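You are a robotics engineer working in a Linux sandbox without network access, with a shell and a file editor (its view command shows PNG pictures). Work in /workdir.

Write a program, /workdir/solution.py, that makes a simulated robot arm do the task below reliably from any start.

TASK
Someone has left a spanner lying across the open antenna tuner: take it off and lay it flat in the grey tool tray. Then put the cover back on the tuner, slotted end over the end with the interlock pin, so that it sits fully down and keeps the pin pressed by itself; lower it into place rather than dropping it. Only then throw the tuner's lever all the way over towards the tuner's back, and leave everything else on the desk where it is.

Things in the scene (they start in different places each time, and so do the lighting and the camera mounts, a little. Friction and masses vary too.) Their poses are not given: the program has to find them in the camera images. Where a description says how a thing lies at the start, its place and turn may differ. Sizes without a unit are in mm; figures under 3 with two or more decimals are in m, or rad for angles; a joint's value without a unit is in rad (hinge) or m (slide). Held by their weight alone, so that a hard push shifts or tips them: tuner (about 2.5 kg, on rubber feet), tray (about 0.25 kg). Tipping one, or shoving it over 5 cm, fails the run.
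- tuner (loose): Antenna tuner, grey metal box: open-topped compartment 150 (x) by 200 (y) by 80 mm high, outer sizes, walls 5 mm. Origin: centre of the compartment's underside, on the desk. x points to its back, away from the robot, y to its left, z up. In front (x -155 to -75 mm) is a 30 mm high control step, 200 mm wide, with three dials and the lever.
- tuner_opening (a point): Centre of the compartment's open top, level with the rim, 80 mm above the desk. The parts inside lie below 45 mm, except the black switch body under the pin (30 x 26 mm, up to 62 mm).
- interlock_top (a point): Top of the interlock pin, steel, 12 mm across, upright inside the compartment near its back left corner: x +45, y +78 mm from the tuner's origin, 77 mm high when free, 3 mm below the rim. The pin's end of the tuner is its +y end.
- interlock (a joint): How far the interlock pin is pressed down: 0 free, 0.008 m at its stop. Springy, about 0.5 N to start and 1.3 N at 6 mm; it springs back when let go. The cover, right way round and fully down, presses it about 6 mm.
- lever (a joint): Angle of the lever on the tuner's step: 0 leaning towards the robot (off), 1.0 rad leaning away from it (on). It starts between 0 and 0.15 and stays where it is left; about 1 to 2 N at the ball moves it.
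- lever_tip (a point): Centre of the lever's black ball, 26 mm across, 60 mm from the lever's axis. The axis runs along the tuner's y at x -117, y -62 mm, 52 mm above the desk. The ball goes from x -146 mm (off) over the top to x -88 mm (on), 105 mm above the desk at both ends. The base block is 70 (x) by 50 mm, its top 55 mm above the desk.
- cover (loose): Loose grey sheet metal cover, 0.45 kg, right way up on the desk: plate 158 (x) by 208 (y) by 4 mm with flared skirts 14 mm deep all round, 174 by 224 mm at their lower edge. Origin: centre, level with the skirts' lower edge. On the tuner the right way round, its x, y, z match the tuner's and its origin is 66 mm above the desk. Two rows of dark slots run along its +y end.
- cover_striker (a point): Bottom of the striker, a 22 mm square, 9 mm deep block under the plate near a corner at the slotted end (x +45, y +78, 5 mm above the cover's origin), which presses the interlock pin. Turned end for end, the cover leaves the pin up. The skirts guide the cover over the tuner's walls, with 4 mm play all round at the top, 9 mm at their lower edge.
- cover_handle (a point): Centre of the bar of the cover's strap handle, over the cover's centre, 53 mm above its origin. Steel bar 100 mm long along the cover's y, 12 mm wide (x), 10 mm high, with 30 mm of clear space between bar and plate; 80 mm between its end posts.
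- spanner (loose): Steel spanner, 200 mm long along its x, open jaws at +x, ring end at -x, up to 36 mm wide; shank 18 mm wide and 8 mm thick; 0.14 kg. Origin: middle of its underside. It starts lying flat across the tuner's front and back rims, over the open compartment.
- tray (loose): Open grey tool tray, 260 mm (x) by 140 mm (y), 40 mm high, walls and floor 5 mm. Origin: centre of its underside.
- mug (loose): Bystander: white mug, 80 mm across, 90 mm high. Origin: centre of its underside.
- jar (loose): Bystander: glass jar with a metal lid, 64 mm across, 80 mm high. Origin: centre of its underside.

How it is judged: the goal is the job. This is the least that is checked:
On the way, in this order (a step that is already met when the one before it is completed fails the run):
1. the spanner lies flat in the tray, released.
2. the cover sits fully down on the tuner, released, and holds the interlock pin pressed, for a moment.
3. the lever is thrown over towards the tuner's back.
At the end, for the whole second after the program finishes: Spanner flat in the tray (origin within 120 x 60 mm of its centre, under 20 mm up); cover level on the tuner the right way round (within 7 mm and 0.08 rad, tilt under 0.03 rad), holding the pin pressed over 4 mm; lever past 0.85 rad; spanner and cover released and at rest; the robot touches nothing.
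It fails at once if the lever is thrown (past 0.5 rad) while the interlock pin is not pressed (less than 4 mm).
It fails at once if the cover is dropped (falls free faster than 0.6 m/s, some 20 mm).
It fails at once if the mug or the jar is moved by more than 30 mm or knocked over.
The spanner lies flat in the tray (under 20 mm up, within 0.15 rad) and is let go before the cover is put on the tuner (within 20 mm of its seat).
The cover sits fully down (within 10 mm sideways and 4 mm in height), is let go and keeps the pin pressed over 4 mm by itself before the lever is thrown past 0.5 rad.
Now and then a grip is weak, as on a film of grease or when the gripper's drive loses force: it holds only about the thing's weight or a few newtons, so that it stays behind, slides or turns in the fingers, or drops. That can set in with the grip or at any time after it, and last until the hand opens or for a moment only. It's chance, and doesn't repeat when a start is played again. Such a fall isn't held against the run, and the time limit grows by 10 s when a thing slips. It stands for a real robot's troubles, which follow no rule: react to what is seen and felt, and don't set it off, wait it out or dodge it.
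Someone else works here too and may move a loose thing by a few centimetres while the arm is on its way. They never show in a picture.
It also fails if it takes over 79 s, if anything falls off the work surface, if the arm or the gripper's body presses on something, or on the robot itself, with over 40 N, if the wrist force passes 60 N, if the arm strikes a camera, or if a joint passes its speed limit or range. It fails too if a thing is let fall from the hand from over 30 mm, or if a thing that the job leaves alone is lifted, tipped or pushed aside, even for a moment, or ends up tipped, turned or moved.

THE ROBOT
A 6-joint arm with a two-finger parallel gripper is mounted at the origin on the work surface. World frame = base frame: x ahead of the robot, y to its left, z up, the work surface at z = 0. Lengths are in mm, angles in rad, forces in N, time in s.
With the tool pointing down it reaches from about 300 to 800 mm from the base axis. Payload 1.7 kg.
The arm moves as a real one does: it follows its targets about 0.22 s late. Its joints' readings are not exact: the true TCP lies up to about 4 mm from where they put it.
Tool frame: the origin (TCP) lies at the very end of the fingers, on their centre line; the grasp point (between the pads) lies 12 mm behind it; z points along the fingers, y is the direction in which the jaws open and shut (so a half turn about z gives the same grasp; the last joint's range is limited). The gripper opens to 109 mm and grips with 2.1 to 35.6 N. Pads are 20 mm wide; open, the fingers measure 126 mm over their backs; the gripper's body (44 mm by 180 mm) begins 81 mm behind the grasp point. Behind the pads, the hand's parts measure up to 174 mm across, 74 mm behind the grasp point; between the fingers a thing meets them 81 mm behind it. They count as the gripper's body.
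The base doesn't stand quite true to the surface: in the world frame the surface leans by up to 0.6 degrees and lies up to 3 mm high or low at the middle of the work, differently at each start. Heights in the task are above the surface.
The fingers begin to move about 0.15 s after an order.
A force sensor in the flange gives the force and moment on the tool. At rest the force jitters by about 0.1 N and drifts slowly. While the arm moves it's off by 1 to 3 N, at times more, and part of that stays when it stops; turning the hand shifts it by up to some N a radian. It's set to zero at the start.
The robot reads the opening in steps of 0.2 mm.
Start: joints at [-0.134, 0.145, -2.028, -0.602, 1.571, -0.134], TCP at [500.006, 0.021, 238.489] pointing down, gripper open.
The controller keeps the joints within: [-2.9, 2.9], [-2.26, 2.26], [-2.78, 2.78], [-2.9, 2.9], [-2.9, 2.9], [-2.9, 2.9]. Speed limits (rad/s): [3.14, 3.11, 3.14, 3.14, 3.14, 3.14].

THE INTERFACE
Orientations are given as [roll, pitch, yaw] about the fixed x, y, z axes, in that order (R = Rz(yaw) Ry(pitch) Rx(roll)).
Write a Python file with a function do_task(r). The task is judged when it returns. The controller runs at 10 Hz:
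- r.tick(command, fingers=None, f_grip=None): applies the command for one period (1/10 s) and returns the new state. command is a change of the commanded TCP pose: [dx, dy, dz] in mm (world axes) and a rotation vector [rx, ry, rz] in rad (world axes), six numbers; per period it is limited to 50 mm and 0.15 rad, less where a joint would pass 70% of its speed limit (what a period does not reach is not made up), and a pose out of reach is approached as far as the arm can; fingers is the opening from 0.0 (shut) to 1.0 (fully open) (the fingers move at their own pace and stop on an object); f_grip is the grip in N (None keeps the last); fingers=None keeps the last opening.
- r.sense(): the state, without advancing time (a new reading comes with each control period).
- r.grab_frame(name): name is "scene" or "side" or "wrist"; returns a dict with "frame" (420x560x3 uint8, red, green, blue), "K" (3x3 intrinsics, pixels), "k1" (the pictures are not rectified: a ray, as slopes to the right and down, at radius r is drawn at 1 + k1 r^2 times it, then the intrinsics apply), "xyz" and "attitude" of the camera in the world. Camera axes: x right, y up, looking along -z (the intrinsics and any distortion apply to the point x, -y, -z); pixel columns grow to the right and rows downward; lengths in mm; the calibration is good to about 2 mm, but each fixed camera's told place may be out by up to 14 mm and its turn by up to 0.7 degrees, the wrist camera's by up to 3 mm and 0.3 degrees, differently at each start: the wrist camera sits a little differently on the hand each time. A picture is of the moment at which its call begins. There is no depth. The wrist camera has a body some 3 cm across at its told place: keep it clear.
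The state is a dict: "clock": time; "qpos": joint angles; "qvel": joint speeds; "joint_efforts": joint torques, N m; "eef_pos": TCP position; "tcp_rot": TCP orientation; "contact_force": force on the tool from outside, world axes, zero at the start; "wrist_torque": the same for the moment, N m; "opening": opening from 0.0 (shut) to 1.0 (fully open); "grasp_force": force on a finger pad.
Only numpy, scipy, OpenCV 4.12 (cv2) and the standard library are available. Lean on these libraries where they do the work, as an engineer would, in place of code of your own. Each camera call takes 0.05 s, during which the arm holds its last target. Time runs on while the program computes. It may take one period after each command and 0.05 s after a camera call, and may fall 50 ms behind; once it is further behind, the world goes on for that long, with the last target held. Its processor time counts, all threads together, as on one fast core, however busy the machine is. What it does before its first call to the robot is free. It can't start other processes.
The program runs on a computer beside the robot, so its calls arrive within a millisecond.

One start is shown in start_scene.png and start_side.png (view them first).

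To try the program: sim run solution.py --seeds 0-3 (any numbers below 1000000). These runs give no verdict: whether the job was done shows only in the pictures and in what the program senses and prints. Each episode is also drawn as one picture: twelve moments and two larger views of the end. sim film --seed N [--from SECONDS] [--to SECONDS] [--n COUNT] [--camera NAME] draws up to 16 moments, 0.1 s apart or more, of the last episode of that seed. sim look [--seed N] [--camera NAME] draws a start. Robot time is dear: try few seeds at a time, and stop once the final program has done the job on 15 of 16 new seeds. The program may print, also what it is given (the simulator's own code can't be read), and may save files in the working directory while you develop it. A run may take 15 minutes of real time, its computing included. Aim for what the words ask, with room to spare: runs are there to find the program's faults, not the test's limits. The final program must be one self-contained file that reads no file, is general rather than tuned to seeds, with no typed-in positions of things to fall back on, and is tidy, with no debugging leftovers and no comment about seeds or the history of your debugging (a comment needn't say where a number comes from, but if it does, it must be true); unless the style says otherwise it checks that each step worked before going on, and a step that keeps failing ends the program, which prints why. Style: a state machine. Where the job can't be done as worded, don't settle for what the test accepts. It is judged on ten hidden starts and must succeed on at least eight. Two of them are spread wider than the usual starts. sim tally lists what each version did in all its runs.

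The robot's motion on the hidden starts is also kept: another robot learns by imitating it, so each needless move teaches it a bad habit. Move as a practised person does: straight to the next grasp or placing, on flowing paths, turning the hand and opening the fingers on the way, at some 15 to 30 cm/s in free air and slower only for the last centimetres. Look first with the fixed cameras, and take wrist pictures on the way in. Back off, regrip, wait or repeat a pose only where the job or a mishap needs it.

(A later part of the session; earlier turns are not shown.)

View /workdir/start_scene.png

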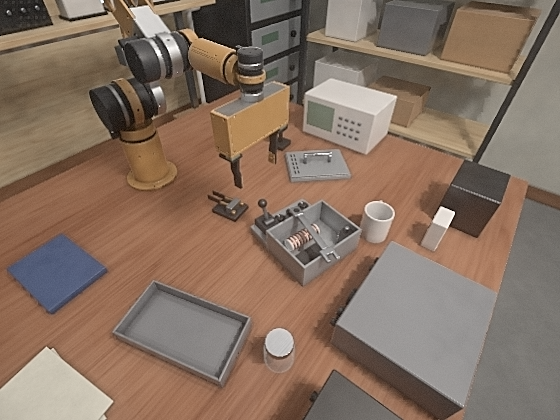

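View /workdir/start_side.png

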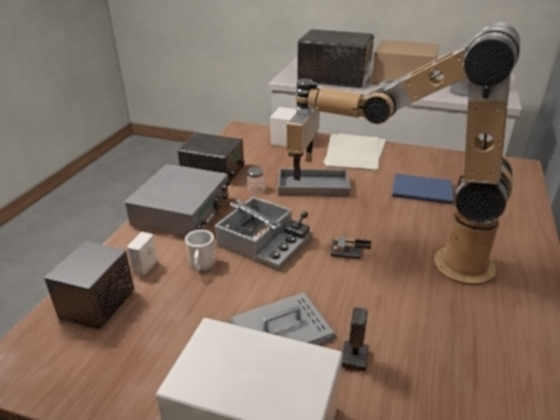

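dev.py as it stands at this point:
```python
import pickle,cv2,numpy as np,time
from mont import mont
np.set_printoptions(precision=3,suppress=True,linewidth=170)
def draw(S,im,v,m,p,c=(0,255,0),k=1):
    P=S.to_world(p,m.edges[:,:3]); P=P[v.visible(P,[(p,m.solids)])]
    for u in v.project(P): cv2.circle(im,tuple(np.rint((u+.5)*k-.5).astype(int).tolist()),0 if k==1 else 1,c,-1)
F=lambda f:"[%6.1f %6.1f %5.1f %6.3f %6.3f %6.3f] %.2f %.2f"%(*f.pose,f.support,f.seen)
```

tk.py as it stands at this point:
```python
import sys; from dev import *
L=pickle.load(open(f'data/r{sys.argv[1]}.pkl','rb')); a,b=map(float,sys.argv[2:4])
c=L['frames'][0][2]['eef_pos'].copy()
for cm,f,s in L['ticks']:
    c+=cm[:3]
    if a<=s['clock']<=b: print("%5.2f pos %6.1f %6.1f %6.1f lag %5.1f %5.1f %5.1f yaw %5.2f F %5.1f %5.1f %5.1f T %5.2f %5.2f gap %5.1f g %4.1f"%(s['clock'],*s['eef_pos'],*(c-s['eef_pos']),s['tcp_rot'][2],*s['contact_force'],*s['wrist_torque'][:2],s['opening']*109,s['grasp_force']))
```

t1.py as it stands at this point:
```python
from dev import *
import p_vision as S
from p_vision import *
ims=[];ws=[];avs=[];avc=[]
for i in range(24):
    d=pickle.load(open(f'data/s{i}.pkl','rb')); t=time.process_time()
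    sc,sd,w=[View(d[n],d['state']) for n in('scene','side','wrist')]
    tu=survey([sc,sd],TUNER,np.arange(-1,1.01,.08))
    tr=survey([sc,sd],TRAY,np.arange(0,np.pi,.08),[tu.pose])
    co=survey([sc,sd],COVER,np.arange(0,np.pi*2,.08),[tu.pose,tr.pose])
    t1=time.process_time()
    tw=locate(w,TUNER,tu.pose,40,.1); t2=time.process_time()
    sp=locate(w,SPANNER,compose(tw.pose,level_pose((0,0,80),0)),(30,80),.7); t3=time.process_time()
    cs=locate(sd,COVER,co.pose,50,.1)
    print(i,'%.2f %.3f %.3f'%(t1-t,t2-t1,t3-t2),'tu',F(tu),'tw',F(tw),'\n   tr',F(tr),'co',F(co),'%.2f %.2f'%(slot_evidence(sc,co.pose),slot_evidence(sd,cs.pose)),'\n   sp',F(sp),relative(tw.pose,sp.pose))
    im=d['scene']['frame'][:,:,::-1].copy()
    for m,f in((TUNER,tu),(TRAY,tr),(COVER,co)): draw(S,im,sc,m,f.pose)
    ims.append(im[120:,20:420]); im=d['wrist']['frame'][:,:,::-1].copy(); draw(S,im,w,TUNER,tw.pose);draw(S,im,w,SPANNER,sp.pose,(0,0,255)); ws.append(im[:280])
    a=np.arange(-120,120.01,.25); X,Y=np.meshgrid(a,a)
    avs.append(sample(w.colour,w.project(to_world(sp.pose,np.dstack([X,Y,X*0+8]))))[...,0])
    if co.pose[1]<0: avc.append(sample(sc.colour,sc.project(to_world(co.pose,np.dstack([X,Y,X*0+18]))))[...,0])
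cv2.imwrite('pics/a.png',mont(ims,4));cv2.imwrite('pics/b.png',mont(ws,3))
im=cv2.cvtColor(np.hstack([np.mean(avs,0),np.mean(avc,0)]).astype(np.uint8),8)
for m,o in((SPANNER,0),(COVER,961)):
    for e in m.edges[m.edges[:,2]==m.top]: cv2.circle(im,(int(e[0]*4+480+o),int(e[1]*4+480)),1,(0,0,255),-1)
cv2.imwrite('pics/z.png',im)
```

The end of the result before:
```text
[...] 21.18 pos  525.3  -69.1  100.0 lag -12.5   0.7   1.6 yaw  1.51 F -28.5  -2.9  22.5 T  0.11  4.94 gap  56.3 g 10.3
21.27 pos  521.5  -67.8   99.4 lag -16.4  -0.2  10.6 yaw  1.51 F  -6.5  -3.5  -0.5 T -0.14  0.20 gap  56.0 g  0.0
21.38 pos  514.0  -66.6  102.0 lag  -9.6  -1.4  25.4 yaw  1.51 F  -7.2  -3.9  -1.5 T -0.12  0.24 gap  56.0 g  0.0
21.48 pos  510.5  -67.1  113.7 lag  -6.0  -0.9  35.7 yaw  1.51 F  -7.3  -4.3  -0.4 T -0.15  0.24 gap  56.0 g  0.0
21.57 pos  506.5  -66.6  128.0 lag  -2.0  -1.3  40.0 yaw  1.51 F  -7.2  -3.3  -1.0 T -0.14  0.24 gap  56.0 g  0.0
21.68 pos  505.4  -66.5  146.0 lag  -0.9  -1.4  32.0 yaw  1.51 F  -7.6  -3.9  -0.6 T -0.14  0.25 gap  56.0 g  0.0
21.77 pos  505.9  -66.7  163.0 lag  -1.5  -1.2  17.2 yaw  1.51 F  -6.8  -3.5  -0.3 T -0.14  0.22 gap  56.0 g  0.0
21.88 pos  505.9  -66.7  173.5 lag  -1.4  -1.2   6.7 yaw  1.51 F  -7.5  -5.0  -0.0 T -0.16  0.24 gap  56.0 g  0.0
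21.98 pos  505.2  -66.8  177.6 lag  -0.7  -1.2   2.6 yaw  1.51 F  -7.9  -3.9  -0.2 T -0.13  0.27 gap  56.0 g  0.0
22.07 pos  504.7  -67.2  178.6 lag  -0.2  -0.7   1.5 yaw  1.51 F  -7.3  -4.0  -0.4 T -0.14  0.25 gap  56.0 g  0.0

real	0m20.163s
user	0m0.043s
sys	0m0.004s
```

View /workdir/pics/film_25_0.png

```bash
cd /workdir; cat > fr.py <<'E'
import sys; from dev import *
L=pickle.load(open(f'data/r{sys.argv[1]}.pkl','rb')); T=np.array([s['clock'] for _,_,s in L['frames']])
ims=[]
for t in sys.argv[2:]:
    n,f,s=L['frames'][int(t) if t[0]=='-' else abs(T-float(t)).argmin()]; im=f['frame'][:,:,::-1].copy(); cv2.putText(im,'%.2f'%s['clock'],(5,20),0,.6,(0,255,0),2); ims.append(im)
cv2.imwrite('pics/a.png',mont(ims,3))
E
python3 fr.py 0 1.57 3.58 4.97 5.33 5.67 10.57 12.57 14.3 14.68 15.03 15.38 15.53 18.27 18.62 22.07
```

View /workdir/pics/a.png

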